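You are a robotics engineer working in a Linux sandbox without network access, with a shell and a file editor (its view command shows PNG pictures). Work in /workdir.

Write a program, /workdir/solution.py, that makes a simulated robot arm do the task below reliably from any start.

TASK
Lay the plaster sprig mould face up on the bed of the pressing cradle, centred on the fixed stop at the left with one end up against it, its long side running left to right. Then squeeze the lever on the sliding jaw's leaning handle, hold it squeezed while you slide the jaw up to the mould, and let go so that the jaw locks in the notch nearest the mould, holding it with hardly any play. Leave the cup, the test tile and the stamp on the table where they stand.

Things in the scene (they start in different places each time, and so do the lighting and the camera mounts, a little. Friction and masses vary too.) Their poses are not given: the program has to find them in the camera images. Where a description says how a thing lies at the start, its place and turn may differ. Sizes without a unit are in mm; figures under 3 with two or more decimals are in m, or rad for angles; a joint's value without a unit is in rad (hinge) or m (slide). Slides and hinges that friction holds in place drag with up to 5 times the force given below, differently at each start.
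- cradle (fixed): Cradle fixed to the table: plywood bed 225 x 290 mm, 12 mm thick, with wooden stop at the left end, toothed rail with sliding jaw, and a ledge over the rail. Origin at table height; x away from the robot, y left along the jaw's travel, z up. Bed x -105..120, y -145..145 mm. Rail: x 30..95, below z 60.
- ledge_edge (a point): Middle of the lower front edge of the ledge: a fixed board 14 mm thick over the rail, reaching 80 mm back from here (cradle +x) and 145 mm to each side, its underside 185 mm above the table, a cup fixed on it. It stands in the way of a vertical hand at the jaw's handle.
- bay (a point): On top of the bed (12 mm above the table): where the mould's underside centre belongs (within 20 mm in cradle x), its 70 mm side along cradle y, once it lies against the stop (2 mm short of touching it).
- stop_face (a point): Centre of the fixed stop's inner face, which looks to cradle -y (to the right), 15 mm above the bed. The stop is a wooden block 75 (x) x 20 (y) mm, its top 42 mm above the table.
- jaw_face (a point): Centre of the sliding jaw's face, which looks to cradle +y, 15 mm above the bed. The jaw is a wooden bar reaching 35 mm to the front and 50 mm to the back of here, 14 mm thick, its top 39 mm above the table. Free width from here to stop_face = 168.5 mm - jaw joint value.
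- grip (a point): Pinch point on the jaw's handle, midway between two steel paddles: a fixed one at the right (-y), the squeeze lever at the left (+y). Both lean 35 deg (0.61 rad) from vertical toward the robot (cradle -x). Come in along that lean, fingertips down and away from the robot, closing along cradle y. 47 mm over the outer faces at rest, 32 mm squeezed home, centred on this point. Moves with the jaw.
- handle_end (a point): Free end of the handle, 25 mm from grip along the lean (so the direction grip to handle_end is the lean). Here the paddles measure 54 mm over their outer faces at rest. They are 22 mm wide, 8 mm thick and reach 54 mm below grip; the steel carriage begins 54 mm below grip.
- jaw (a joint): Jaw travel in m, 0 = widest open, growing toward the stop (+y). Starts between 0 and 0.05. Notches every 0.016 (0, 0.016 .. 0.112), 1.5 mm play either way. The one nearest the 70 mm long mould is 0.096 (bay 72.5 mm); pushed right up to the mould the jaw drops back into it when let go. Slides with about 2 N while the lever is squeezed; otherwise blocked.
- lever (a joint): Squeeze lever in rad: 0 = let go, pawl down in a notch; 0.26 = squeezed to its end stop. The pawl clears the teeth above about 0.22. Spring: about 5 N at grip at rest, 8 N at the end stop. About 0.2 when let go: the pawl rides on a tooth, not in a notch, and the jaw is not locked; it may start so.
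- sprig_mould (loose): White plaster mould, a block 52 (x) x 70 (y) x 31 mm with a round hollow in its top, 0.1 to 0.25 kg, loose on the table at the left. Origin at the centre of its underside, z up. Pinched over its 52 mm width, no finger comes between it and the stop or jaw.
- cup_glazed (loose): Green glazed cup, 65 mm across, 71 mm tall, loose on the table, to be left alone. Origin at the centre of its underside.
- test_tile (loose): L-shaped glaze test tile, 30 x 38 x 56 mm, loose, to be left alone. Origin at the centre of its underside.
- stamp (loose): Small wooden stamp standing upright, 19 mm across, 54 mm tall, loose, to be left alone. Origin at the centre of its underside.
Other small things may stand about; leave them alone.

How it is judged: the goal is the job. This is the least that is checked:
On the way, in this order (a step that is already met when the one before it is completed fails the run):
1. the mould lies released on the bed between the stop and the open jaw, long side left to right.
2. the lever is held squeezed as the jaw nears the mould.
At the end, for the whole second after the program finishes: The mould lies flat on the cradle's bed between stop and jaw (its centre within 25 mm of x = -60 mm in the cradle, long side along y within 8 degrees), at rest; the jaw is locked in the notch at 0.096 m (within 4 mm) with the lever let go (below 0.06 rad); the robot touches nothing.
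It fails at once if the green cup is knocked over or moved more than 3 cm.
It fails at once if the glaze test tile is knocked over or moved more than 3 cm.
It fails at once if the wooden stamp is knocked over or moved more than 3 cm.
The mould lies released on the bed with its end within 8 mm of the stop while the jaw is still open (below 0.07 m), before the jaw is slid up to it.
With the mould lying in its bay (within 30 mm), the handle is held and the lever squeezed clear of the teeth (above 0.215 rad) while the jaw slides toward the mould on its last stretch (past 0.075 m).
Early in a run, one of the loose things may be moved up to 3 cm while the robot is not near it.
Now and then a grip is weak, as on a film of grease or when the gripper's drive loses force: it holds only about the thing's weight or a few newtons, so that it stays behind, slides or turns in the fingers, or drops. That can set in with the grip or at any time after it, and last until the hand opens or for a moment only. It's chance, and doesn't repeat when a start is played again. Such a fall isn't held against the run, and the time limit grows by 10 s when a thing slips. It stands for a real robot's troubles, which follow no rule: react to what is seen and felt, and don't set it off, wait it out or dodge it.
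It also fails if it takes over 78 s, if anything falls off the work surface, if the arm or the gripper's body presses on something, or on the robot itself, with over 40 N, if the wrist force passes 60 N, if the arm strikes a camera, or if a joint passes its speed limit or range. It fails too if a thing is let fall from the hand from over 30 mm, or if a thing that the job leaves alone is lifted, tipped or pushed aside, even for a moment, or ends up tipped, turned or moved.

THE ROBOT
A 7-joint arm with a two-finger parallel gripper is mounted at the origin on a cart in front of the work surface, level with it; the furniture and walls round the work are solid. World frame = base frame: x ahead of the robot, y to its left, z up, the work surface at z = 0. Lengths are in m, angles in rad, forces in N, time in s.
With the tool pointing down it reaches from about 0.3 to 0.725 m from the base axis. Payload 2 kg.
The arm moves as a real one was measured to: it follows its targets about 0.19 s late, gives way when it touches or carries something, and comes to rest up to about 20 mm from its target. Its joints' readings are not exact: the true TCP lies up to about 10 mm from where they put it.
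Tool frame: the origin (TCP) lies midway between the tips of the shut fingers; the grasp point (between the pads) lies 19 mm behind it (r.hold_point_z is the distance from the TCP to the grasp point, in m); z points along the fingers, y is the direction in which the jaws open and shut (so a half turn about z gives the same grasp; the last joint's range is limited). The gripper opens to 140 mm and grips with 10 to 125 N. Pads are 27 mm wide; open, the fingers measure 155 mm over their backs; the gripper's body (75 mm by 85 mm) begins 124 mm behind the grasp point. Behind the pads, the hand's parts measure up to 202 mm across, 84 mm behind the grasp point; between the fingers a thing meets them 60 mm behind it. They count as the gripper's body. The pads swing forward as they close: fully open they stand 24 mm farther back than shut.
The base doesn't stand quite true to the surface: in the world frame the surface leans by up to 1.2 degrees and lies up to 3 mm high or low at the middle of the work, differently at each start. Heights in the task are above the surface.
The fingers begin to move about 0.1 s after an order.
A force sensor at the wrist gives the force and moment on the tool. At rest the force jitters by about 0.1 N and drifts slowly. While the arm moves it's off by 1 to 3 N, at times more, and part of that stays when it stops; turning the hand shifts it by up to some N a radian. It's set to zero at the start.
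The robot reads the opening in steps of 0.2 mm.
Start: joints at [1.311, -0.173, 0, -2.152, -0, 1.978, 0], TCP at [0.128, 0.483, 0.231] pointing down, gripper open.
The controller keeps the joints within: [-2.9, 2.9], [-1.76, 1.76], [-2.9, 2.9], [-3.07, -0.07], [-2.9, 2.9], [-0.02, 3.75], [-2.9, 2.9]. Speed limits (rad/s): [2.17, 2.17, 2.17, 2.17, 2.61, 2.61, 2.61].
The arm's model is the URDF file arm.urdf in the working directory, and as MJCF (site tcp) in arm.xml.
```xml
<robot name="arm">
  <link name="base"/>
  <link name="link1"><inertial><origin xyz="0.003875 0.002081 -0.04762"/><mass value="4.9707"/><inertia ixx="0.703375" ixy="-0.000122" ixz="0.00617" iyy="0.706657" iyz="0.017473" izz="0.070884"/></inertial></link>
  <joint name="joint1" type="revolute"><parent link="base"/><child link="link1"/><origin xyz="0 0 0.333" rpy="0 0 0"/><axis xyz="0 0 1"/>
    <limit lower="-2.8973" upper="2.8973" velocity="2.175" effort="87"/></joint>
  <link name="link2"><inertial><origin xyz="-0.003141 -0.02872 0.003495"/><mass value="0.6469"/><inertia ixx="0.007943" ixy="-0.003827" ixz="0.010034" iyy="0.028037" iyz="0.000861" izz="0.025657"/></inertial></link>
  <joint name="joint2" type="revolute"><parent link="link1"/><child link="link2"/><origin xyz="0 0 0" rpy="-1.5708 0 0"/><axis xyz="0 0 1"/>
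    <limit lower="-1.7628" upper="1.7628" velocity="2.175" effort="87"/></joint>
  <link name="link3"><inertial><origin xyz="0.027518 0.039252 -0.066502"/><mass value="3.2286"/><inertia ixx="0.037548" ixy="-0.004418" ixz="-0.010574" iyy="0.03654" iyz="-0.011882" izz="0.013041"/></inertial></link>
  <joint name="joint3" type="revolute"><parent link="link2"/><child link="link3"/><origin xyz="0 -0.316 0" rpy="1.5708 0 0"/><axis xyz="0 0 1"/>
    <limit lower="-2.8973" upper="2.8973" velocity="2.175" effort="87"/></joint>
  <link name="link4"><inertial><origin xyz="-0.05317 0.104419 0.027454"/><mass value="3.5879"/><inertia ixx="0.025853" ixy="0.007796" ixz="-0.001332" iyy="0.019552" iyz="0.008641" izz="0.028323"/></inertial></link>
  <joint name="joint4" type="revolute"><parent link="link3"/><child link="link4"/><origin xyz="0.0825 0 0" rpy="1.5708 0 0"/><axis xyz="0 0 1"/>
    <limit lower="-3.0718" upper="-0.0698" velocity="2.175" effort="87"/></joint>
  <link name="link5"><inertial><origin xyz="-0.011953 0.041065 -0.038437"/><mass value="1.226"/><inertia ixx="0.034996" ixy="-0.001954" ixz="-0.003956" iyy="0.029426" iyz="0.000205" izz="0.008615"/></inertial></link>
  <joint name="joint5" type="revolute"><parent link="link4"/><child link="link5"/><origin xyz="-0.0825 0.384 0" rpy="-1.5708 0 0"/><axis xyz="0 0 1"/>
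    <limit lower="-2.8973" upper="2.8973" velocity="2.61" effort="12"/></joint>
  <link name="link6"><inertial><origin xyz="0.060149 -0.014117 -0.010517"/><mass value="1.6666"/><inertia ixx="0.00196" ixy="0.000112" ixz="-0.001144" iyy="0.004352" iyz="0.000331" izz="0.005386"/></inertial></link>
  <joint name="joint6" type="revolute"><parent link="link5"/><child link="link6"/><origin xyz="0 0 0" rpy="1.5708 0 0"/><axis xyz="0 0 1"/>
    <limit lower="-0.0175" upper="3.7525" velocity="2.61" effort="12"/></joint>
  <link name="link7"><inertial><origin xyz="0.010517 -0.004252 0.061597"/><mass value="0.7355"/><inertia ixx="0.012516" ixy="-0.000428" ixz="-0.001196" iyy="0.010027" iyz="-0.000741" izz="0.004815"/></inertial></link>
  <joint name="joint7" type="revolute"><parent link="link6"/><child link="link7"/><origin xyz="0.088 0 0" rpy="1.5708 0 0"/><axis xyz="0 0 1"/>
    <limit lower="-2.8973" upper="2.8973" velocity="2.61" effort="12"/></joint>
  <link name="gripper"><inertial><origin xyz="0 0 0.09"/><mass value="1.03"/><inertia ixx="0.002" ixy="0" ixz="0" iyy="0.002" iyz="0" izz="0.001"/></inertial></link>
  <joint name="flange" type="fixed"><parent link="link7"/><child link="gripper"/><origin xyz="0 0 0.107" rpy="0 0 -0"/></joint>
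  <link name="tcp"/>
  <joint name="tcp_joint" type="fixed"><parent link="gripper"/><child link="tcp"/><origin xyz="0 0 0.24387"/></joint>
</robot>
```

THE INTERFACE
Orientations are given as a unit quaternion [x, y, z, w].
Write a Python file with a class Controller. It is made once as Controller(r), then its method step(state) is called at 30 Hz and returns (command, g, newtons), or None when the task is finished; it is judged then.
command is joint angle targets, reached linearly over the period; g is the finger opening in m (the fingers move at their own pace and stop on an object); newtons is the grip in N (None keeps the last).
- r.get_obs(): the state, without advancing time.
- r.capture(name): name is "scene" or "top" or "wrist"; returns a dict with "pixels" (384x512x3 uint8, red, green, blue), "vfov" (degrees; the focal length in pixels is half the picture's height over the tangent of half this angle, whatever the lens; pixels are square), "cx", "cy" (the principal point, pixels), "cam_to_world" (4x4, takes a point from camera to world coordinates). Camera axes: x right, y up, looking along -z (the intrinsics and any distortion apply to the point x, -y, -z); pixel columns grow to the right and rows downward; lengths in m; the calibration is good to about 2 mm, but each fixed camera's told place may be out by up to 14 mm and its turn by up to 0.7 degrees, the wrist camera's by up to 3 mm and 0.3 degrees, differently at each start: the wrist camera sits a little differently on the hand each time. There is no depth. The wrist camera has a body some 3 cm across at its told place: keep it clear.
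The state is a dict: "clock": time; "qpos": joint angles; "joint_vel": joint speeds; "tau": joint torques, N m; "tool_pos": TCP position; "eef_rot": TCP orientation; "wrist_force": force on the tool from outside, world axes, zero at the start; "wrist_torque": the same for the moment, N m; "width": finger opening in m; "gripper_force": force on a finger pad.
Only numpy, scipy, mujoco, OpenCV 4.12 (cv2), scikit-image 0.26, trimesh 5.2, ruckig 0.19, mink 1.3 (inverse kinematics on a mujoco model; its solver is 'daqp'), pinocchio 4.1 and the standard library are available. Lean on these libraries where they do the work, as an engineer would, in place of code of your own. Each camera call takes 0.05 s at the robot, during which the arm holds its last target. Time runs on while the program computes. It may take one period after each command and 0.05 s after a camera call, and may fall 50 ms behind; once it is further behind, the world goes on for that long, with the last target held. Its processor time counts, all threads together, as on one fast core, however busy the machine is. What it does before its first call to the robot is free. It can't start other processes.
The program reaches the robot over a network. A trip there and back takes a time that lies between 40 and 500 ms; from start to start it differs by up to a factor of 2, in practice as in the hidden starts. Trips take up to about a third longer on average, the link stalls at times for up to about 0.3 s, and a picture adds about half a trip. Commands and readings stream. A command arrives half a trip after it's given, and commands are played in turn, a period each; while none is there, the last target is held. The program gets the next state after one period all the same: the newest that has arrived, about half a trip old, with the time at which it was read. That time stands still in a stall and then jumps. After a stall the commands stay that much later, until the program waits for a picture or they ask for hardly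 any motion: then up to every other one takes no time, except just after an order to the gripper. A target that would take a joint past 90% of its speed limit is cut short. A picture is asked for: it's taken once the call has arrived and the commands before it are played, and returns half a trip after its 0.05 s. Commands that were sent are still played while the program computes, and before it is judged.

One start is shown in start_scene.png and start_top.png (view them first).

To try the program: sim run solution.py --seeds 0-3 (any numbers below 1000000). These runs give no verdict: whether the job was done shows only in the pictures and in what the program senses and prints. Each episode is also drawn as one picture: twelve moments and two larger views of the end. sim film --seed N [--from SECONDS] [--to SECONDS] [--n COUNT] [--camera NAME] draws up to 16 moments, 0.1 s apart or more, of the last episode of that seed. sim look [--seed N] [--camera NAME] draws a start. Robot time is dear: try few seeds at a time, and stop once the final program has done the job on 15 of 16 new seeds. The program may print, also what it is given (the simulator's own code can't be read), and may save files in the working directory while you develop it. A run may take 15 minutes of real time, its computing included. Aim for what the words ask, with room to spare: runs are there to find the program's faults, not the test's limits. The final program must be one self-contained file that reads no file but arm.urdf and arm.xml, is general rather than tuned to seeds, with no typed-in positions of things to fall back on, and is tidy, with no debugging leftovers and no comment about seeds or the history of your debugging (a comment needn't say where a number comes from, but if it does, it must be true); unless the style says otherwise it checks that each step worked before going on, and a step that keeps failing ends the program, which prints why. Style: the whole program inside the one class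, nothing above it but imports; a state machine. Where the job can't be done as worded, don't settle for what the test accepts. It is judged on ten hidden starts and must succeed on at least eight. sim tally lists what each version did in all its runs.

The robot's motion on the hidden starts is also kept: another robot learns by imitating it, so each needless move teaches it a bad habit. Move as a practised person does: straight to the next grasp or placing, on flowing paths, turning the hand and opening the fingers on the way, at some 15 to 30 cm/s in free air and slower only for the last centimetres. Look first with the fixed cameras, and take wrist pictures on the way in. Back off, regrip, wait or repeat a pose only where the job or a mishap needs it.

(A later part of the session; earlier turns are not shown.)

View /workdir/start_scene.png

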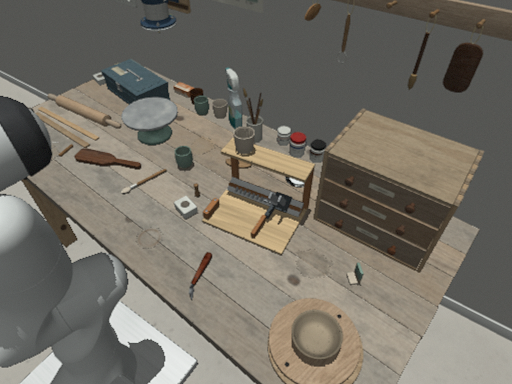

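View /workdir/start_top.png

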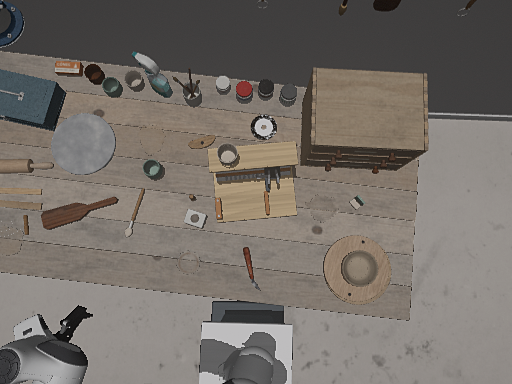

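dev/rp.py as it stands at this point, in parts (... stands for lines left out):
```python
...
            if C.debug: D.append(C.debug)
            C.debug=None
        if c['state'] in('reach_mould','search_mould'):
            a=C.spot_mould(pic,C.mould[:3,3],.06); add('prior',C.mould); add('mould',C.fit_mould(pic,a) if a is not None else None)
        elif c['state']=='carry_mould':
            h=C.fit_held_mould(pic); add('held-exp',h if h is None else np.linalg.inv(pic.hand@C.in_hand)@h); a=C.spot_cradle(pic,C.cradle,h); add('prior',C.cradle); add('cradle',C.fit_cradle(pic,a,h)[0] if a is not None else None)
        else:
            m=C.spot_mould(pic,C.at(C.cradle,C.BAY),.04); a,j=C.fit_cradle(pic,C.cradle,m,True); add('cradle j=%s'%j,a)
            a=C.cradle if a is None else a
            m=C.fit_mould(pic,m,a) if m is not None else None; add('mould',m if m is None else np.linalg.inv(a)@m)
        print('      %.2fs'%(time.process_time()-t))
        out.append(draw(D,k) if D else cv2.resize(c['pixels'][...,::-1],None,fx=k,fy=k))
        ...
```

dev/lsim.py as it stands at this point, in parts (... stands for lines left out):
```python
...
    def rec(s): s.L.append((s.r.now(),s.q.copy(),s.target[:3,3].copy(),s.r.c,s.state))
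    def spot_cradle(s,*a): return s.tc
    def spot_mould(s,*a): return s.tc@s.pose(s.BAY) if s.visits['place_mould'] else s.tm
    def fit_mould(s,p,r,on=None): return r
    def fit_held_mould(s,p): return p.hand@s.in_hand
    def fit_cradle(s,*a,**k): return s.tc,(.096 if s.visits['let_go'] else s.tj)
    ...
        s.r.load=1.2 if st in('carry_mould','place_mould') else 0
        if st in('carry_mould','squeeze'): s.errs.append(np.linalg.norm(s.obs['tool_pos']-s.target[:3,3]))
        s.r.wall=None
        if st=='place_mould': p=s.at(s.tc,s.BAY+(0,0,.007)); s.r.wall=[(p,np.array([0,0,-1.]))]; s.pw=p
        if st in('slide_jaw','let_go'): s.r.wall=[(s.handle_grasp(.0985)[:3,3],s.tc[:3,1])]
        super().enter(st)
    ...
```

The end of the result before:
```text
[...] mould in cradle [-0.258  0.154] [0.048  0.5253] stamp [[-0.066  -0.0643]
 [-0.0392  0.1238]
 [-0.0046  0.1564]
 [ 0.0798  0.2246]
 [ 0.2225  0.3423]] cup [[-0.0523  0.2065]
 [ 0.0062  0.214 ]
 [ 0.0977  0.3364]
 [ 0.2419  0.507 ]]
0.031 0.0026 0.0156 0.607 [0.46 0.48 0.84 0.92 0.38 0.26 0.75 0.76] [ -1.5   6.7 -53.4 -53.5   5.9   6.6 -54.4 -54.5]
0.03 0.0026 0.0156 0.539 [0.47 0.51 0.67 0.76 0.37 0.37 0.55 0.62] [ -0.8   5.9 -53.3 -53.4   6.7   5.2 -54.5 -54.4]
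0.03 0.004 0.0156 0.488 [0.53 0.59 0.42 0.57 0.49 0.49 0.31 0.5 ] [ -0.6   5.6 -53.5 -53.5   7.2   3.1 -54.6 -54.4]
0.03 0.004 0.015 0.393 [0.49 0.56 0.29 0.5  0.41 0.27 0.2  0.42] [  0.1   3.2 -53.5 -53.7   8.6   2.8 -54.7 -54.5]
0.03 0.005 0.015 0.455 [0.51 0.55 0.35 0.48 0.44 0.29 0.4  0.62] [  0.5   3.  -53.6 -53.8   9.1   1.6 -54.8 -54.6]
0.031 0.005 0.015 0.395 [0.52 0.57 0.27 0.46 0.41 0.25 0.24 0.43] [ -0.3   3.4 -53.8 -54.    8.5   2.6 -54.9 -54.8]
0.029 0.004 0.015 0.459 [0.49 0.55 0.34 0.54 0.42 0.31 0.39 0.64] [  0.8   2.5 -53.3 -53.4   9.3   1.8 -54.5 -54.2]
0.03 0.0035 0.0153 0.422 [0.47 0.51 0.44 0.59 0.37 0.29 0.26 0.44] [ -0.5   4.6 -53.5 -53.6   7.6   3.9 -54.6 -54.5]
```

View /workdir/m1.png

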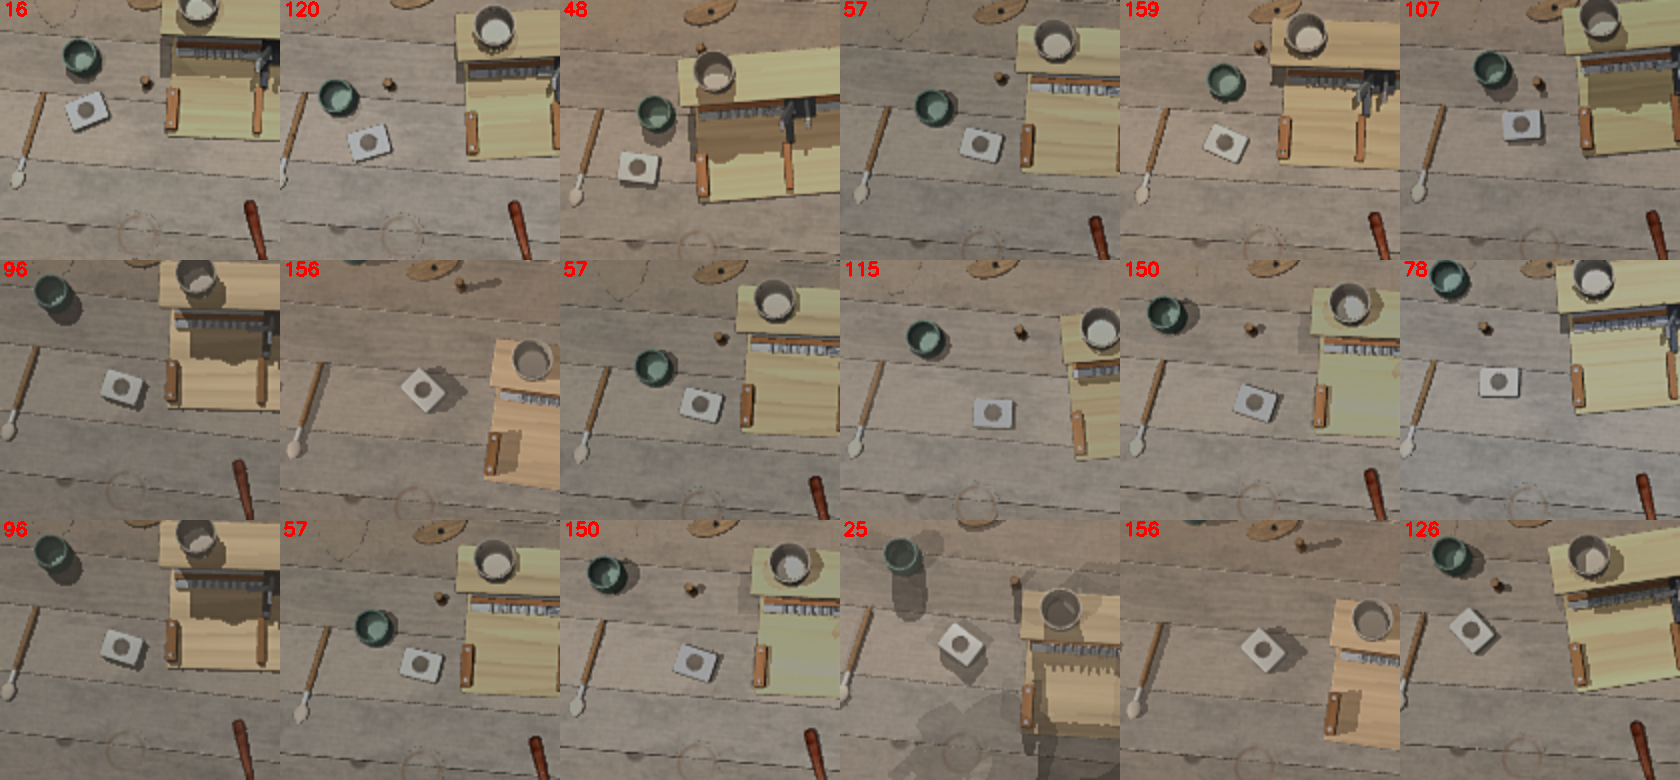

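```bash
cd /workdir/dev; cat > t5.py <<'E'
from off import *
log,p=pickle.load(open('data/survey.pkl','rb')); base=p[0]
W=[c for c in p if c['name']=='wrist']; tiles=[]
for c in (W[0],W[3]):
    pic=look(c); y,z=np.meshgrid(np.arange(-.11,.11,.0004),np.arange(-.12,.01,.0004))
    P=np.stack([np.full_like(y,-.0135),y,z],-1); px=C.project(pic,pic.hand,P.reshape(-1,3)).reshape(*y.shape,2)
    im=C.sample(pic.rgb,px); im=(255*(im/255)**.5).astype(np.uint8)[...,::-1].copy()
    for k in range(-110,110,10): cv2.line(im,(int((k+110)/.4),0),(int((k+110)/.4),999),(0,0,255) if k%50==0 else (255,200,0))
    for k in range(-120,10,10): cv2.line(im,(0,int((k+120)/.4)),(999,int((k+120)/.4)),(0,0,255) if k%50==0 else (255,200,0))
    tiles.append(cv2.resize(im,None,fx=1.6,fy=1.6)); print(c['st']['width'])
cv2.imwrite('m2.png',np.hstack(tiles))
sc=[]
for s in range(160):
    c=dict(base); c['pixels']=cv2.imread('data/top/%d.png'%s)[...,::-1].copy()
    pic=look(c,'top'); cr=C.spot_cradle(pic); m=C.spot_mould(pic,C.at(cr,(-.1,.36,0)),.22); sc.append((C.score,s,desc(m)))
sc.sort(); print(sc[:5]); cv2.imwrite('m1.png',np.hstack([cv2.resize(cv2.imread('data/top/%d.png'%s[1])[100:330,60:330],None,fx=2,fy=2) for s in sc[:3]]))
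E
python t5.py
```

View /workdir/m1.png

View /workdir/m2.png

```text
0.085085
0.051986
[(np.float32(0.28567648), 84, '[417.  325.9   0. ] [ 0.  0. 18.]'), (np.float32(0.5740121), 90, '[415.4 291.1   0. ] [  0.   0. 159.]'), (np.float32(0.6096837), 78, '[578.  286.9   0. ] [0. 0. 0.]'), (np.float32(0.6112245), 94, '[504.5 347.2   0. ] [ 0.  0. 21.]'), (np.float32(0.6681822), 106, '[526.3 302.7   0. ] [  0.   0. 156.]')]
```

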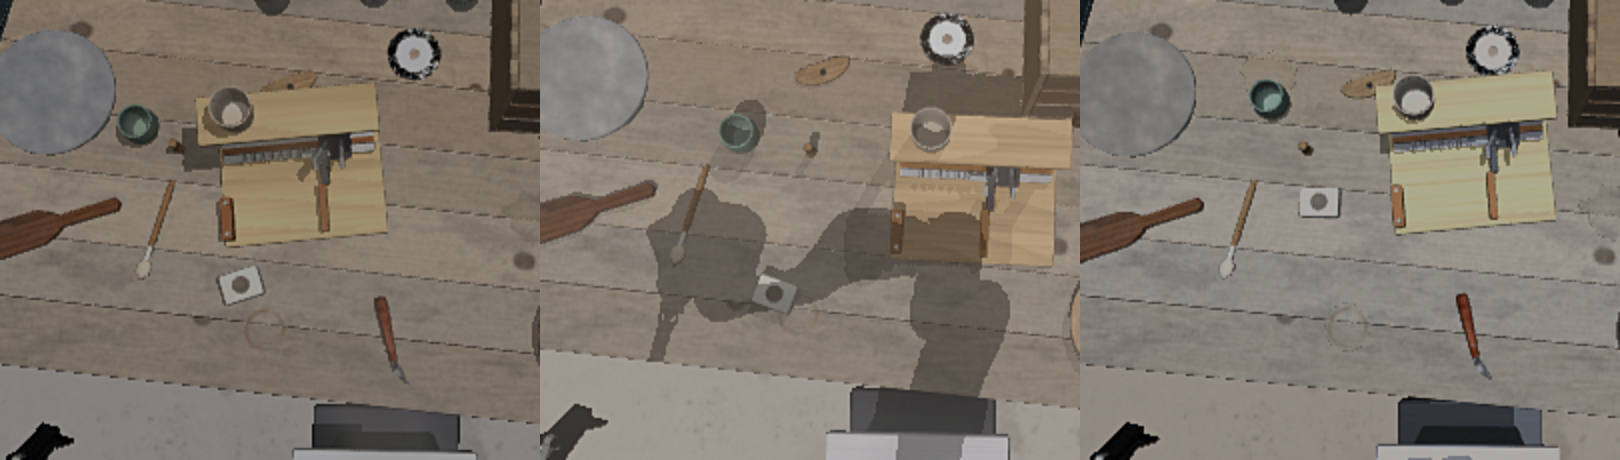

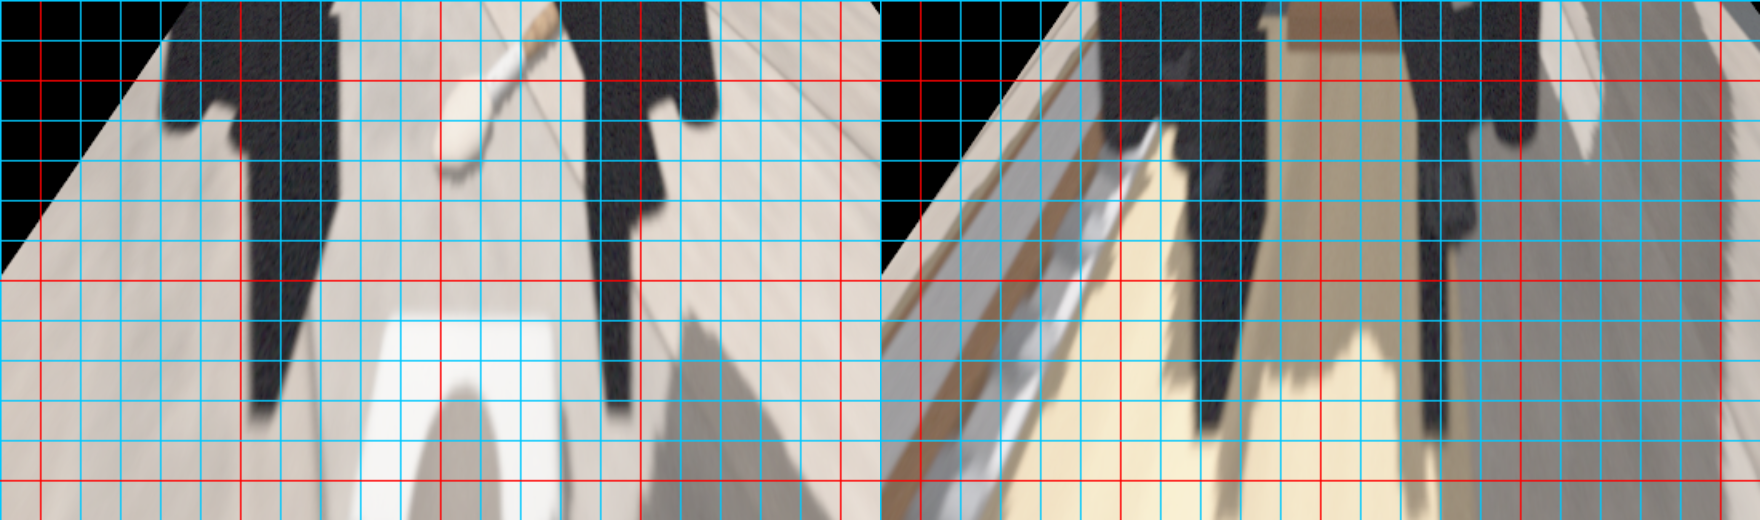

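```bash
cd /workdir; python - <<'E'
s=open('solution.py').read()
def rep(a,b):
    global s
    assert a in s,a
    s=s.replace(a,b)
def between(a,b,new):
    global s
    i=s.index(a); j=s.index(b,i); s=s[:i]+new+s[j:]
between("    # Parts as (low","    # How the arm yields",'''    # Boxes as (low corner, high corner, edge radius), in the cradle's or the mould's frame.
    BED = ((-0.105, -0.145, 0.0), (0.120, 0.145, 0.012), 0.0015)
    STOP = ((-0.0945, 0.1263, 0.012), (-0.0195, 0.1463, 0.042), 0.0026)
    JAW_BAR = ((-0.095, -0.0562, 0.0155), (-0.010, -0.0422, 0.039), 0.0026)     # at jaw = 0
    RACK = ((0.044, -0.135, 0.0205), (0.060, 0.135, 0.0285), 0.0026)
    LEDGE = ((0.040, -0.145, 0.185), (0.120, 0.145, 0.199), 0.0015)
    MOULD = ((-0.026, -0.035, 0.0), (0.026, 0.035, 0.0305), 0.004)
    HOLLOW_RADIUS = 0.0152
    BAY = np.array([-0.059, 0.0913, 0.012])     # mould's origin when it touches the stop
    GRIP = np.array([0.0215, -0.0785, 0.0995])  # pinch point at jaw = 0
    LEAN = 0.61
    JAW_AT_MOULD = 0.0985
    JAW_NOTCH = 0.096

    # The hand.
    TIP_HEIGHT = 0.009          # TCP above the mould's underside while it is held
    CARRY_HEIGHT = 0.076        # mould's underside above the table; clears cup, stamp and stop
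    OPEN_FOR_MOULD = 0.074
    OPEN_FOR_HANDLE = 0.084
    LEVER_SIDE = 0.008          # the open paddles' middle lies about this far left of the grip
    PAWL_CLEAR_WIDTH = 0.033
    FINGER_SPEED = 0.12
    GRIP_FORCE = 50.0
    MOULD_WEIGHT = 1.7
    BUMP_FORCE = 25.0
    JOINT_SPEED = 1.5
    ACCELERATION = 1.0

''')
between("    def survey(self):","    # ------------------------------------------------------------------ grasps",'''    def survey(self):
        """Find cradle and mould with a fixed camera."""
        for camera in ("top", "scene"):
            picture = self.look(camera)
            self.cradle = self.spot_cradle(picture)
            if self.cradle is not None:
                on_the_left = self.at(self.cradle, (-0.11, 0.32, 0.0))
                self.mould = self.spot_mould(picture, on_the_left, 0.25)
                if self.mould is not None:
                    return "reach_mould"
        self.report("cradle or mould not seen")
        yield
        return "survey"

    def reach_mould(self):
        """Go above the mould and measure it with the wrist camera."""
        level = self.pose(self.mould[:3, 3], self.yaw(self.mould))
        above = self.shifted(self.mould_grasp(level), (0, 0, 0.085))
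        start, end = self.target[:3, 3], above[:3, 3]
        arch = np.array([-0.03, 0, 0.05]) * min(np.linalg.norm(end - start) / 0.15, 1.0)
        yield from self.move(above, [((start + end) / 2 + arch, 0.5)], self.OPEN_FOR_MOULD)
        seen = self.measure_mould(self.look("wrist"))
        if seen is None:
            self.report("the mould is not where it was expected")
            return "search_mould"
        if self.visits["reach_mould"] == 1:
            # Most of the difference is the fixed camera's error, which the cradle shares.
            error = np.append(seen[:2, 3] - self.mould[:2, 3], 0.0)
            self.cradle = self.shifted(self.cradle, error * 0.03 / max(np.linalg.norm(error), 0.035))
        self.mould = seen
        return "lower_hand"

    def search_mould(self):
        """Look for a mould that got away: from higher up, then with the fixed cameras."""
        high = self.shifted(self.target, (-0.05, 0, 0.20 - self.target[2, 3]))
        yield from self.move(high, opening=self.OPEN_FOR_MOULD)
        for camera in ("wrist", "top", "scene"):
            seen = self.spot_mould(self.look(camera), self.mould[:3, 3], 0.16)
            if seen is not None:
                self.mould = seen
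                return "reach_mould"
        return self.give_up("no mould lying face up is to be seen")

    def lower_hand(self):
        """Come down with a finger on either long side of the mould."""
        grasp = self.mould_grasp(self.mould)
        via = [(self.at(grasp, (0, 0, -back)), 1.0) for back in (0.06, 0.025)]
        if (yield from self.move(grasp, via, speed=0.16)) and (yield from self.arrive(0.006)):
            return "pinch_mould"
        self.report("the fingers cannot get down beside the mould")
        return "reach_mould"

    def pinch_mould(self):
        """Pinch the mould over its width."""
        self.trimming = False
        self.opening = 0.0
        yield from self.fingers_shut()
        self.trimming = True
        on_mould = self.holds_mould()
        if on_mould and self.obs["gripper_force"] > 0.4 * self.GRIP_FORCE:
            self.in_hand = np.linalg.inv(self.hand()) @ self.mould
            self.in_hand[1, 3] = 0.0
            return "carry_mould"
        self.report(f"no firm grip ({self.grip_reading()})")
        yield from self.open_fingers(self.OPEN_FOR_MOULD, 0.066)
        return "pinch_mould" if on_mould else "reach_mould"

    def carry_mould(self):
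        """Carry the mould to just short of the stop, and measure both in one picture."""
        short = 0.195 + 0.02 * (self.state_before == "carry_mould")
        view = self.hand_for_mould_at((self.BAY[0], short, self.CARRY_HEIGHT))
        lifted = np.append(self.target[:2, 3], view[2, 3])
        self.push = np.array([0, 0, self.MOULD_WEIGHT])
        clear = yield from self.move(view, [(lifted, 0.0), (lifted, 0.3)], proceed=self.holds_mould)
        if not clear:
            return "set_down" if self.holds_mould() else "lost_mould"
        picture = self.look("wrist")
        held = self.fit_held_mould(picture)
        if held is None or not self.holds_mould():
            return "set_down" if self.holds_mould() else "lost_mould"
        self.in_hand = np.linalg.inv(picture.hand) @ held
        cradle = self.spot_cradle(picture, self.cradle, held)
        cradle = cradle if cradle is None else self.fit_cradle(picture, cradle, held)[0]
        if cradle is None:
            self.report("the stop is not clearly seen")
            return "carry_mould"
        self.cradle = cradle
        return "place_mould"

    def place_mould(self):
        """Pass over the stop, touch it from the right and slide down it on to the bed."""
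        goal = self.hand_for_mould_at(self.BAY)
        right, up = -self.cradle[:3, 1], self.cradle[:3, 2]
        high = self.CARRY_HEIGHT - self.BAY[2]
        via = [(goal[:3, 3] + gap * right + height * up, 1.0)
               for gap, height in ((0.025, high), (0.018, 0.05), (0.015, 0.02), (-0.006, 0.012))]
        beyond = self.shifted(goal, -0.006 * right - 0.004 * up)    # the soft arm gives way
        self.trimming = False
        clear = yield from self.move(beyond, via, speed=0.22, proceed=self.holds_mould)
        if clear:
            yield from self.lean_on(-2.5 * right, 0.2)
            yield from self.wait(self.lag * self.DT)
            yield from self.wait_until(lambda: self.at_rest(0.12), 1.0)
        self.trimming = True
        if not self.holds_mould():
            return "lost_mould"
        too_high = (self.obs["tool_pos"] - goal[:3, 3]) @ up
        if too_high > 0.02:
            self.report(f"the mould has stopped {too_high * 1000:.0f} mm above the bed")
            return "carry_mould"
        return "release_mould"

    def release_mould(self):
        self.mould = self.hand() @ self.in_hand
        self.push, self.trimming = np.zeros(3), False
        opened = yield from self.open_fingers(self.OPEN_FOR_MOULD, 0.053)
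        self.trimming = True
        return "reach_handle" if opened else "release_mould"

    def lost_mould(self):
        """The fingers are empty: look below where they last held the mould."""
        self.report(f"the mould slipped out ({self.grip_reading()})")
        last = next((s for s in reversed(self.felt) if s["width"] > 0.047), self.obs)
        fallen = self.hand(last) @ self.in_hand
        self.mould = self.pose(self.on_surface(fallen[:3, 3]), self.yaw(fallen))
        self.push, self.opening = np.zeros(3), self.OPEN_FOR_MOULD
        yield
        return "reach_mould"

    def set_down(self):
        """The mould has shifted too far in the fingers: put it back and take it afresh."""
        self.report("the mould does not sit well in the fingers")
        grasp = self.mould_grasp(self.mould)
        over = np.append(grasp[:2, 3], self.target[2, 3])
        self.trimming = False
        yield from self.move(grasp, [(over, 0.7), (over, 1.0)], speed=0.2, proceed=self.holds_mould)
        self.trimming = True
        if not self.holds_mould():
            return "lost_mould"
        self.push = np.zeros(3)
        yield from self.open_fingers(self.OPEN_FOR_MOULD, 0.053)
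        return "reach_mould"

    def reach_handle(self):
        """Rise from the mould and swing round to face the handle."""
        start = self.target[:3, 3]
        via = [(start + (0, 0, 0.08), 0.0), (start + (0, 0, 0.15) - 0.04 * self.cradle[:3, 0], 0.45)]
        if (yield from self.move(self.handle_grasp(0.05, back=0.12), via, self.OPEN_FOR_HANDLE, 0.3)):
            return "inspect"
        return self.give_up("the hand bumped into something on its way to the handle")

    def inspect(self):
        """One picture from in front of the handle tells how far the job has come."""
        picture = self.look("wrist")
        mould = self.spot_mould(picture, self.at(self.cradle, self.BAY), 0.03)
        cradle, jaw = self.fit_cradle(picture, self.cradle, mould, with_jaw=True)
        if cradle is None:
            self.report("the jaw is not clearly seen")
            yield from self.move(self.target @ self.pose((0, 0, -0.015)))
            return "inspect"
        self.cradle, self.jaw = cradle, jaw
        mould = mould if mould is None else self.fit_mould_on_bed(picture, mould)
        if mould is None:
            self.report("the mould does not lie flat in its bay")
            return "failed" if self.visits["let_go"] else "reach_mould"
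        self.mould = mould
        local = np.linalg.inv(cradle) @ mould
        off, gap = local[0, 3] - self.BAY[0], self.BAY[1] - local[1, 3]
        skew = np.degrees(self.half_turn(self.yaw(local)))
        riding = self.lever_riding(picture)
        self.report(f"mould {off * 1000:+.1f} mm off centre, {gap * 1000:.1f} mm from the stop, "
                    f"{skew:+.1f} deg askew; jaw at {jaw * 1000:.1f} mm, "
                    f"pawl {'on a tooth' if riding else 'in a notch'}")
        if not self.visits["slide_jaw"]:
            laid_well = abs(off) < 0.012 and gap < 0.005 and abs(skew) < 6
            return "take_handle" if laid_well else "reach_mould"
        if riding or abs(jaw - self.JAW_NOTCH) > 0.004:
            self.report("the jaw is not locked in the notch nearest the mould")
            return "take_handle"
        if abs(off) > 0.02 or abs(skew) > 6:
            return self.give_up("the mould has shifted under the jaw")
        self.report("mould clamped")
        return "done"

    def take_handle(self):
        """Come in along the lean, one finger on either side of the paddles."""
        middle = self.jaw + self.LEVER_SIDE
        via = [(self.handle_grasp(middle, back)[:3, 3], 1.0) for back in (0.075, 0.03)]
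        clear = yield from self.move(self.handle_grasp(middle), via, speed=0.20)
        if clear and (yield from self.arrive(0.006)):
            return "squeeze"
        self.report("the way to the handle is blocked")
        return "back_off"

    def squeeze(self):
        """Squeeze the lever home, the hand following it toward the fixed paddle."""
        self.trimming = False
        self.opening = 0.0
        yield from self.wait(0.1)
        yield from self.move(self.handle_grasp(self.jaw))
        yield from self.fingers_shut()
        if self.lever_squeezed():
            return "slide_jaw"
        if self.obs["width"] < 0.026:
            self.report("the fingers missed the handle")
            yield from self.open_fingers(self.OPEN_FOR_HANDLE, 0.06)
            return "back_off"
        return "ease_grip"

    def ease_grip(self):
        """The lever is not held home: open the hand where the jaw now stands and squeeze anew."""
        self.report(f"the lever is not held home ({self.grip_reading()})")
        self.push, self.opening = np.zeros(3), self.OPEN_FOR_HANDLE
        parted = max(self.obs["width"] - 0.030, 0.0) / 2
        self.jaw = self.travel_past(self.handle_grasp(0.0)) - parted
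        yield from self.move(self.handle_grasp(self.jaw + self.LEVER_SIDE), speed=0.15)
        yield from self.open_fingers(self.OPEN_FOR_HANDLE, 0.07)
        return "squeeze"

    def slide_jaw(self):
        """Slide the jaw up to the mould, pushing harder until it stands against it."""
        goal = self.handle_grasp(self.JAW_AT_MOULD)
        left = self.cradle[:3, 1]
        self.push = 3.0 * left
        if not (yield from self.move(goal, self.straight_to(goal), speed=0.11,
                                     proceed=self.lever_squeezed)):
            return "slide_jaw" if self.lever_squeezed() else "ease_grip"
        for force in np.arange(3.0, 22.0, 11.0 * self.DT):
            if not self.lever_squeezed():
                return "ease_grip"
            if force > 11.0 and self.travel_past(goal) > -0.007 and self.at_rest(0.2):
                return "let_go"
            self.push = force * left
            yield
        self.report(f"the jaw stands {-self.travel_past(goal) * 1000:.0f} mm short of the mould")
        return "let_go"

    def let_go(self):
        """Ease the push and open the hand, so that the pawl drops."""
        yield from self.lean_on(2.5 * self.cradle[:3, 1], 0.2)
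        self.opening = self.OPEN_FOR_HANDLE
        yield from self.lean_on(np.zeros(3), 0.3)
        self.jaw = self.JAW_NOTCH
        opened = yield from self.open_fingers(self.OPEN_FOR_HANDLE, 0.045)
        return "back_off" if opened else "let_go"

    def back_off(self):
        """Withdraw from the handle along its lean."""
        self.trimming = True
        middle = self.jaw + self.LEVER_SIDE
        via = [(self.handle_grasp(middle, back)[:3, 3], 0.5) for back in (0.025, 0.06)]
        yield from self.move(self.handle_grasp(middle, back=0.09), via, speed=0.20)
        return "inspect"

''')
between("    def mould_grasp(self):","    def handle_grasp",'''    def mould_grasp(self, mould):
        """Hand across the mould's width, turned the way that it will be at the stop."""
        wanted = self.yaw(self.cradle) + np.pi / 2
        yaw = wanted + self.half_turn(self.yaw(mould) + np.pi / 2 - wanted)
        if yaw - np.arctan2(mould[1, 3], mould[0, 3]) > 2.3:    # beyond the last joint's range
            yaw -= np.pi
        return mould @ self.pose((0, 0, self.TIP_HEIGHT), yaw - self.yaw(mould)) @ np.diag([1, -1, -1, 1])

    def hand_for_mould_at(self, position):
        """Hand pose that lays the held mould squarely at `position` in the cradle's frame."""
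        end_for_end = 0.0 if self.in_hand[0, 1] > 0 else np.pi
        return self.cradle @ self.pose(position, end_for_end) @ np.linalg.inv(self.in_hand)

    def on_surface(self, point):
        """The point on the bed or the table below `point`."""
        x, y, _ = self.at(np.linalg.inv(self.cradle), point)
        low, high, _ = self.BED
        on_bed = low[0] < x < high[0] and low[1] < y < high[1]
        return self.at(self.cradle, (x, y, high[2] if on_bed else 0.0))

''')
rep("    def jaw_travel(self, pose):","    def travel_past(self, pose):")
between("    def come_to_rest","    def lean_on","")
between("    def shut_fingers","    def move(self",'''    def fingers_shut(self):
        """Wait until the closing fingers have stopped."""
        yield from self.wait_until(
            lambda: self.obs["width"] < 0.065 and self.spread("width", 0.12) < 0.0005, 2.0)

    def open_fingers(self, width, enough):
        self.opening = width
        return (yield from self.wait_until(lambda: self.obs["width"] > enough, 1.5))

''')
rep("return self.servo(fresh), self.opening, self.GRIP_FORCE","self.fingers = max(self.opening, self.fingers - self.FINGER_SPEED * self.DT)\n                return self.servo(fresh), self.fingers, self.GRIP_FORCE")
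rep("        self.opening = 0.14\n","        self.opening = 0.14             # wanted opening of the fingers\n        self.fingers = 0.14             # ordered opening; closes at FINGER_SPEED\n")
rep('        self.state = "survey"\n','        self.state, self.state_before = "survey", None\n')
rep("        self.state = state\n","        self.state, self.state_before = state, self.state\n")
rep("(0.5, 0.8), (first_opening","(0.3, 0.7), (first_opening")
rep("    MAX_VISITS = 5","    MAX_VISITS = 6")
# perception
rep("core = (np.add(part[0], self.ROUNDING), np.subtract(part[1], self.ROUNDING))","low, high, radius = part\n        core = (np.add(low, radius), np.subtract(high, radius))")
rep("self.ROUNDING * outward","radius * outward")
rep("self.RAIL[0][0] + self.ROUNDING","self.RAIL[0][0] + self.RAIL[2]")
s=s.replace("self.RAIL[","self.RACK[").replace("self.RAIL,","self.RACK,")
rep("bar = [np.add(corner, (0, jaw, 0)) for corner in self.JAW_BAR[:2]]","low, high, radius = self.JAW_BAR\n                bar = (np.add(low, (0, jaw, 0)), np.add(high, (0, jaw, 0)), radius)")
rep("return pose if score > 0.2 else None","return pose if score > 0.35 else None")
s=s.replace("0.003, cv2.TM_CCORR)","0.003)").replace("0.002, cv2.TM_CCORR)","0.002)").replace(", cell, method=cv2.TM_CCORR):",", cell):").replace("weights, method)","weights, cv2.TM_CCORR)")
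between("    def fit_mould(self","    def fit_cradle",'''    def fit_mould(self, picture, prior, sigma, start=None):
        """The mould's exact pose (None if the edges disagree) and the share of them that agree."""
        pose, _, agree, visible = self.fit(picture, prior, np.append(sigma, 1.0),
                                           (prior if start is None else start, 0.0),
                                           self.mould_edges(picture))
        if pose is None or np.any(agree <= np.maximum(0.5 * visible, (12, 6))):
            return None, 0.0
        return pose, agree.sum() / visible.sum()

    def measure_mould(self, picture):
        """Pose of the mould near its last known place; after a fall it may lie propped up."""
        rough = self.spot_mould(picture, self.mould[:3, 3], 0.07)
        if rough is None:
            return None
        rough[:3, 3] = self.on_surface(rough[:3, 3])
        flat, share = self.fit_mould(picture, rough, [0.05, 0.05, 0.007, 0.012, 0.012, 0.5])
        if self.in_hand is None or share > 0.9:
            return flat
        fits = [(flat, share + 0.05)]
        for tilt in ((0.25, 0), (-0.25, 0), (0.55, 0), (-0.55, 0), (0, 0.3), (0, -0.3)):
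            about_top = self.pose((0, 0, self.MOULD[1][2] + 0.03 * np.abs(tilt).max()))
            about_top[:3, :3] = Rotation.from_euler("xy", tilt).as_matrix()
            propped = rough @ about_top @ self.pose((0, 0, -self.MOULD[1][2]))
            fits.append(self.fit_mould(picture, propped, [0.05, 0.05, 0.01, 0.2, 0.2, 0.5]))
        return max(fits, key=lambda fit: fit[1])[0]

    def fit_mould_on_bed(self, picture, rough):
        local = np.linalg.inv(self.cradle) @ rough
        prior = self.cradle @ self.pose((*local[:2, 3], self.BAY[2]), self.yaw(local))
        return self.fit_mould(picture, prior, [0.05, 0.05, 0.001, 0.005, 0.005, 0.5])[0]

    def fit_held_mould(self, picture):
        """Pose of the mould in the fingers, where it may have slid or turned about their axis."""
        expected = picture.hand @ self.in_hand
        sigma = [0.004, 0.02, 0.012, 0.1, 0.01, 0.04]
        fits = [self.fit_mould(picture, expected, sigma)]
        if fits[0][1] < 0.8:
            for sunk, pitch in ((0.012, 0.0), (0.006, 0.3), (0.006, -0.3)):
                start = self.pose((0, 0, -sunk))
                start[:3, :3] = Rotation.from_euler("x", pitch).as_matrix()
                fits.append(self.fit_mould(picture, expected @ start, sigma))
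        return max(fits, key=lambda fit: fit[1])[0]

    def lever_riding(self, picture):
        """Whether the lever's end stands where it does while the pawl rides on a tooth."""
        end = self.handle_grasp(self.jaw, back=self.r.hold_point_z + 0.025)
        across = np.linspace(-0.007, 0.007, 6)
        log = np.log(picture.rgb + 4)

        def colour(x, left):
            points = np.stack(np.broadcast_arrays(x, -left, 0.0), axis=-1)
            return self.sample(log, self.project(picture, end, points)[None])[0]

        def standing_out(outer_face):
            middle = outer_face - 0.004
            inside = colour(across, middle)
            beside = np.linalg.norm(inside - colour(across, middle + 0.008), axis=1).mean()
            beyond = np.linalg.norm(inside[-1] - colour(np.array([0.015]), middle))
            return min(beside, beyond)

        at_rest = max(standing_out(y) for y in np.linspace(0.035, 0.041, 5))
        riding = max(standing_out(y) for y in np.linspace(0.018, 0.024, 5))
        self.score = (at_rest, riding)
        return riding > 2 * at_rest

''')
open('solution.py','w').write(s)

s=open('dev/rp.py').read()
s=s.replace("a=C.spot_mould(pic,C.mould[:3,3],.06); add('prior',C.mould); add('mould',C.fit_mould(pic,a) if a is not None else None)","add('mould',C.measure_mould(pic))")
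s=s.replace("; add('prior',C.cradle)","")
s=s.replace("            m=C.fit_mould(pic,m,a) if","            C.cradle,C.jaw=a,j or 0; print('      riding',C.lever_riding(pic),np.round(C.score,2)); C.score=0\n            m=C.fit_mould_on_bed(pic,m) if")
open('dev/rp.py','w').write(s)
s=open('dev/lsim.py').read()
s=s.replace("    def fit_mould(s,p,r,on=None): return r","    def measure_mould(s,p): return s.tm\n    def fit_mould_on_bed(s,p,r): return r\n    def lever_riding(s,p): return False")
s=s.replace("if st=='place_mould': p=s.at(s.tc,s.BAY+(0,0,.007))","if st=='place_mould': p=s.at(s.tc,s.BAY+(0,0,.009))")
open('dev/lsim.py','w').write(s)
E
cd dev; python rp.py 9367_959 9366_520; python l2.py | grep -v inspect | cut -c1-190 | head -24
cat > t6.py <<'E'
from off import *
log,p=pickle.load(open('data/survey.pkl','rb')); base=p[0]; sc=[]
for s in range(160):
    c=dict(base); c['pixels']=cv2.imread('data/top/%d.png'%s)[...,::-1].copy()
    pic=look(c,'top'); cr=C.spot_cradle(pic); m=C.spot_mould(pic,C.at(cr,(-.11,.32,0)),.25); s1=C.score
    cv2.circle(c['pixels'],tuple(C.project(pic,m,np.array([[0,0,.02]]))[0].astype(int)),15,tuple(np.median(c['pixels'][200:260,160:220].reshape(-1,3),0)),-1)
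    m2=C.spot_mould(look(c,'top'),C.at(cr,(-.11,.32,0)),.25); sc.append((s,s1,C.score,*m[:2,3]))
sc=np.array(sc); print(sc[np.argsort(sc[:,1]-sc[:,2])[:8]], sc[:,2].max(), sc[:,3:].min(0), sc[:,3:].max(0))
E
python t6.py
```

```text
data/run_1799219367_959.pkl
   reach_mould mould [410.7 370.3   8.5] [-0.1 -0.1 40.7] score 0.68 [66 24] [np.int64(68), np.int64(24)] rms 0.31
      0.06s
   carry_mould held-exp [-0.9  1.2  4.1] [-0.2 -0.   0.3] score 0.00 [39 24] [np.int64(40), np.int64(24)] rms 0.12
   carry_mould cradle [549.  -32.2   6.9] [ 0.2 -0.  -7.2] score 1.07 [25 54 19] [np.int64(25), np.int64(54), np.int64(19)] rms 0.23
      0.09s
   inspect cradle j=0.035569936724784215 [545.9 -31.4   7.3] [ 0.  -0.3 -7.4] score 1.23 [87 42 49 67] [np.int64(91), np.int64(42), np.int64(53), np.int64(68)] rms 0.32
      riding True [0.02 0.4 ]
   inspect mould [-54.9  90.8  12. ] [0.  0.  0.2] score 0.00 [82 24] [np.int64(82), np.int64(24)] rms 0.15
      0.10s
   inspect cradle j=0.09640442765298393 [547.1 -30.6   8.1] [-0.1 -0.4 -7.5] score 1.30 [88 42 49 44] [np.int64(90), np.int64(42), np.int64(53), np.int64(44)] rms 0.29
      riding False [0.46 0.1 ]
   inspect mould [-54.7  91.3  11.9] [ -0.   -0.  179.5] score 0.00 [70 24] [np.int64(82), np.int64(24)] rms 0.22
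      0.10s
data/run_1799219366_520.pkl
   reach_mould mould [528.1 238.2  -0.8] [  0.1   0.  131.6] score 1.11 [62 23] [np.int64(65), np.int64(24)] rms 0.33
      0.05s
   carry_mould held-exp [-1.5  0.8  4.2] [1.2 0.  0.1] score 0.00 [44 24] [np.int64(59), np.int64(24)] rms 0.32
   carry_mould cradle [583.7 -14.4   2.3] [-0.   0.1  8.5] score 1.14 [23 42 17] [np.int64(24), np.int64(54), np.int64(17)] rms 0.22
      0.08s
   inspect cradle j=0.01499545304825085 [577.5 -18.1   4.1] [-0.4  0.2  8.4] score 1.26 [79 42 46 57] [np.int64(91), np.int64(42), np.int64(53), np.int64(68)] rms 0.49
      riding False [0.26 0.1 ]
   inspect mould [-53.6  90.9  11.9] [-0.   0.   0.6] score 0.00 [80 24] [np.int64(82), np.int64(24)] rms 0.30
      0.10s
   inspect cradle j=0.09687579216956126 [578.6 -17.3   5.1] [-0.6  0.5  8.3] score 1.39 [72 42 47 40] [np.int64(90), np.int64(42), np.int64(53), np.int64(42)] rms 0.26
      riding False [0.23 0.07]
   inspect mould [-53.6  91.4  11.7] [-0.   0.   0.4] score 0.00 [63 24] [np.int64(82), np.int64(24)] rms 0.31
      0.10s
(0.48, -0.07, 0.17) done T18.9 vmax [1.2 0.9 1.3 0.8 1.  0.7 1.5] cmdv [1.3 1.  1.3 0.8 1.  0.8 1.6] q4min -2.92 q6max 2.56 [0.8 0.8 0.5 1.7 1.3 5.2 1.3] emax 11
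     [0.5165 0.2374] [ 1.3 -0.2 -2.5 -2.9 -0.   2.  -2.2] [ 2.5  0.9  0.  -2.1  1.8  2.6  0. ]
     slide dev [ 0.5 98.5  0.6] gap at stop top 10, z over stop 66, carry z at 15mm 70     ledge 23 handle 34
(0.48, -0.07, -0.17) done T19.4 vmax [1.  1.1 1.2 0.9 1.1 0.7 1.4] cmdv [1.1 1.2 1.3 0.9 1.1 0.9 1.6] q4min -2.97 q6max 2.71 [0.8 1.  0.5 1.6 1.8 5.6 0.9] emax 11
     [0.5571 0.3982] [ 1.3 -0.2 -2.3 -3.  -0.   2.  -1.8] [ 2.3  1.   0.  -1.6  1.9  2.7 -0. ]
     slide dev [ 0.6 98.5  0.1] gap at stop top 10, z over stop 65, carry z at 15mm 67     ledge 24 handle 31
(0.48, 0.09, 0.17) done T18.7 vmax [1.5 1.1 1.2 0.9 1.1 0.8 1.5] cmdv [1.6 1.2 1.2 1.  1.1 1.  1.6] q4min -2.96 q6max 2.70 [0.8 1.3 0.5 2.2 0.6 5.6 0.9] emax 12
     [0.5378 0.3059] [ 1.3 -0.2 -2.3 -3.  -0.   2.  -2.3] [ 2.7  1.   0.  -1.9  1.9  2.7 -0. ]
     slide dev [ 0.6 98.5  0.2] gap at stop top 10, z over stop 65, carry z at 15mm 77     ledge 23 handle 30
(0.48, 0.09, -0.17) done T17.1 vmax [1.1 1.  1.4 0.7 1.  0.6 1.5] cmdv [1.2 1.1 1.5 0.8 1.1 0.7 1.7] q4min -2.95 q6max 2.79 [0.8 0.6 0.5 1.2 0.5 4.3 0.8] emax 12
     [0.3706 0.3844] [ 1.3 -0.2 -2.1 -3.  -0.   2.  -1.5] [ 2.6  1.1  0.  -2.2  1.7  2.8  0.1]
     slide dev [ 0.2 48.5  0.1] gap at stop top 8, z over stop 68, carry z at 15mm 71     ledge 21 handle 32
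(0.55, -0.07, 0.17) done T18.5 vmax [1.3 0.6 1.5 0.8 1.2 0.6 1.5] cmdv [1.3 0.9 1.5 0.9 1.3 0.9 1.5] q4min -2.71 q6max 2.55 [0.8 0.7 0.5 2.1 1.6 5.6 1.3] emax 12
     [0.5378 0.2139] [ 1.1 -0.2 -2.3 -2.7 -0.   2.  -2.4] [ 2.   0.7  0.  -2.   1.8  2.5 -0. ]
     slide dev [ 0.5 98.5  0.6] gap at stop top 9, z over stop 66, carry z at 15mm 75     ledge 24 handle 39
(0.55, -0.07, -0.17) done T17.5 vmax [1.3 0.8 1.4 0.7 1.3 0.6 1.5] cmdv [1.4 1.2 1.5 0.9 1.4 0.8 1.6] q4min -2.76 q6max 2.67 [0.8 0.6 0.6 1.4 1.8 5.3 0.9] emax 12
     [0.4389 0.2757] [ 1.3 -0.2 -2.1 -2.8 -0.1  2.  -1.8] [ 2.1  0.8  0.  -2.2  1.8  2.7  0.1]
     slide dev [ 0.1 48.5  0. ] gap at stop top 7, z over stop 68, carry z at 15mm 69     ledge 22 handle 33
(0.55, 0.09, 0.17) done T17.5 vmax [1.3 0.8 1.5 0.7 1.4 0.6 1.5] cmdv [1.4 1.2 1.5 0.9 1.4 0.8 1.5] q4min -2.75 q6max 2.65 [0.8 0.6 0.6 1.3 1.9 4.8 0.8] emax 13
     [0.3986 0.3377] [ 1.3 -0.2 -2.1 -2.7 -0.1  2.  -1.9] [ 2.3  0.8  0.  -2.2  1.8  2.7 -0. ]
     slide dev [ 0.5 98.5  0.2] gap at stop top 7, z over stop 65, carry z at 15mm 74     ledge 23 handle 34
(0.55, 0.09, -0.17) done T17.4 vmax [1.5 0.9 1.4 0.9 1.1 0.6 1.5] cmdv [1.6 1.2 1.5 1.  1.1 0.6 1.6] q4min -2.75 q6max 2.73 [0.8 0.8 0.6 1.4 0.7 5.4 0.6] emax 12
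     [0.4582 0.4193] [ 1.3 -0.2 -2.  -2.7 -0.   2.  -2.2] [ 2.3  1.   0.  -1.9  1.7  2.7 -0. ]
     slide dev [ 0.2 48.5  0.1] gap at stop top 7, z over stop 69, carry z at 15mm 70     ledge 20 handle 30
[[ 94.       0.6093   0.4746   0.5054   0.3483]
 [ 90.       0.5737   0.4002   0.4149   0.2923]
 [106.       0.6713   0.4901   0.5266   0.3039]
 [ 78.       0.6063   0.3836   0.5775   0.2882]
 [132.       0.6751   0.4517   0.4695   0.3012]
 [151.       0.7598   0.4818   0.3809   0.3995]
 [117.       0.7525   0.4546   0.4206   0.3509]
 [ 95.       0.8967   0.5413   0.4836   0.3629]] 0.5412511825561523 [0.3592 0.1698] [0.6144 0.465 ]
```

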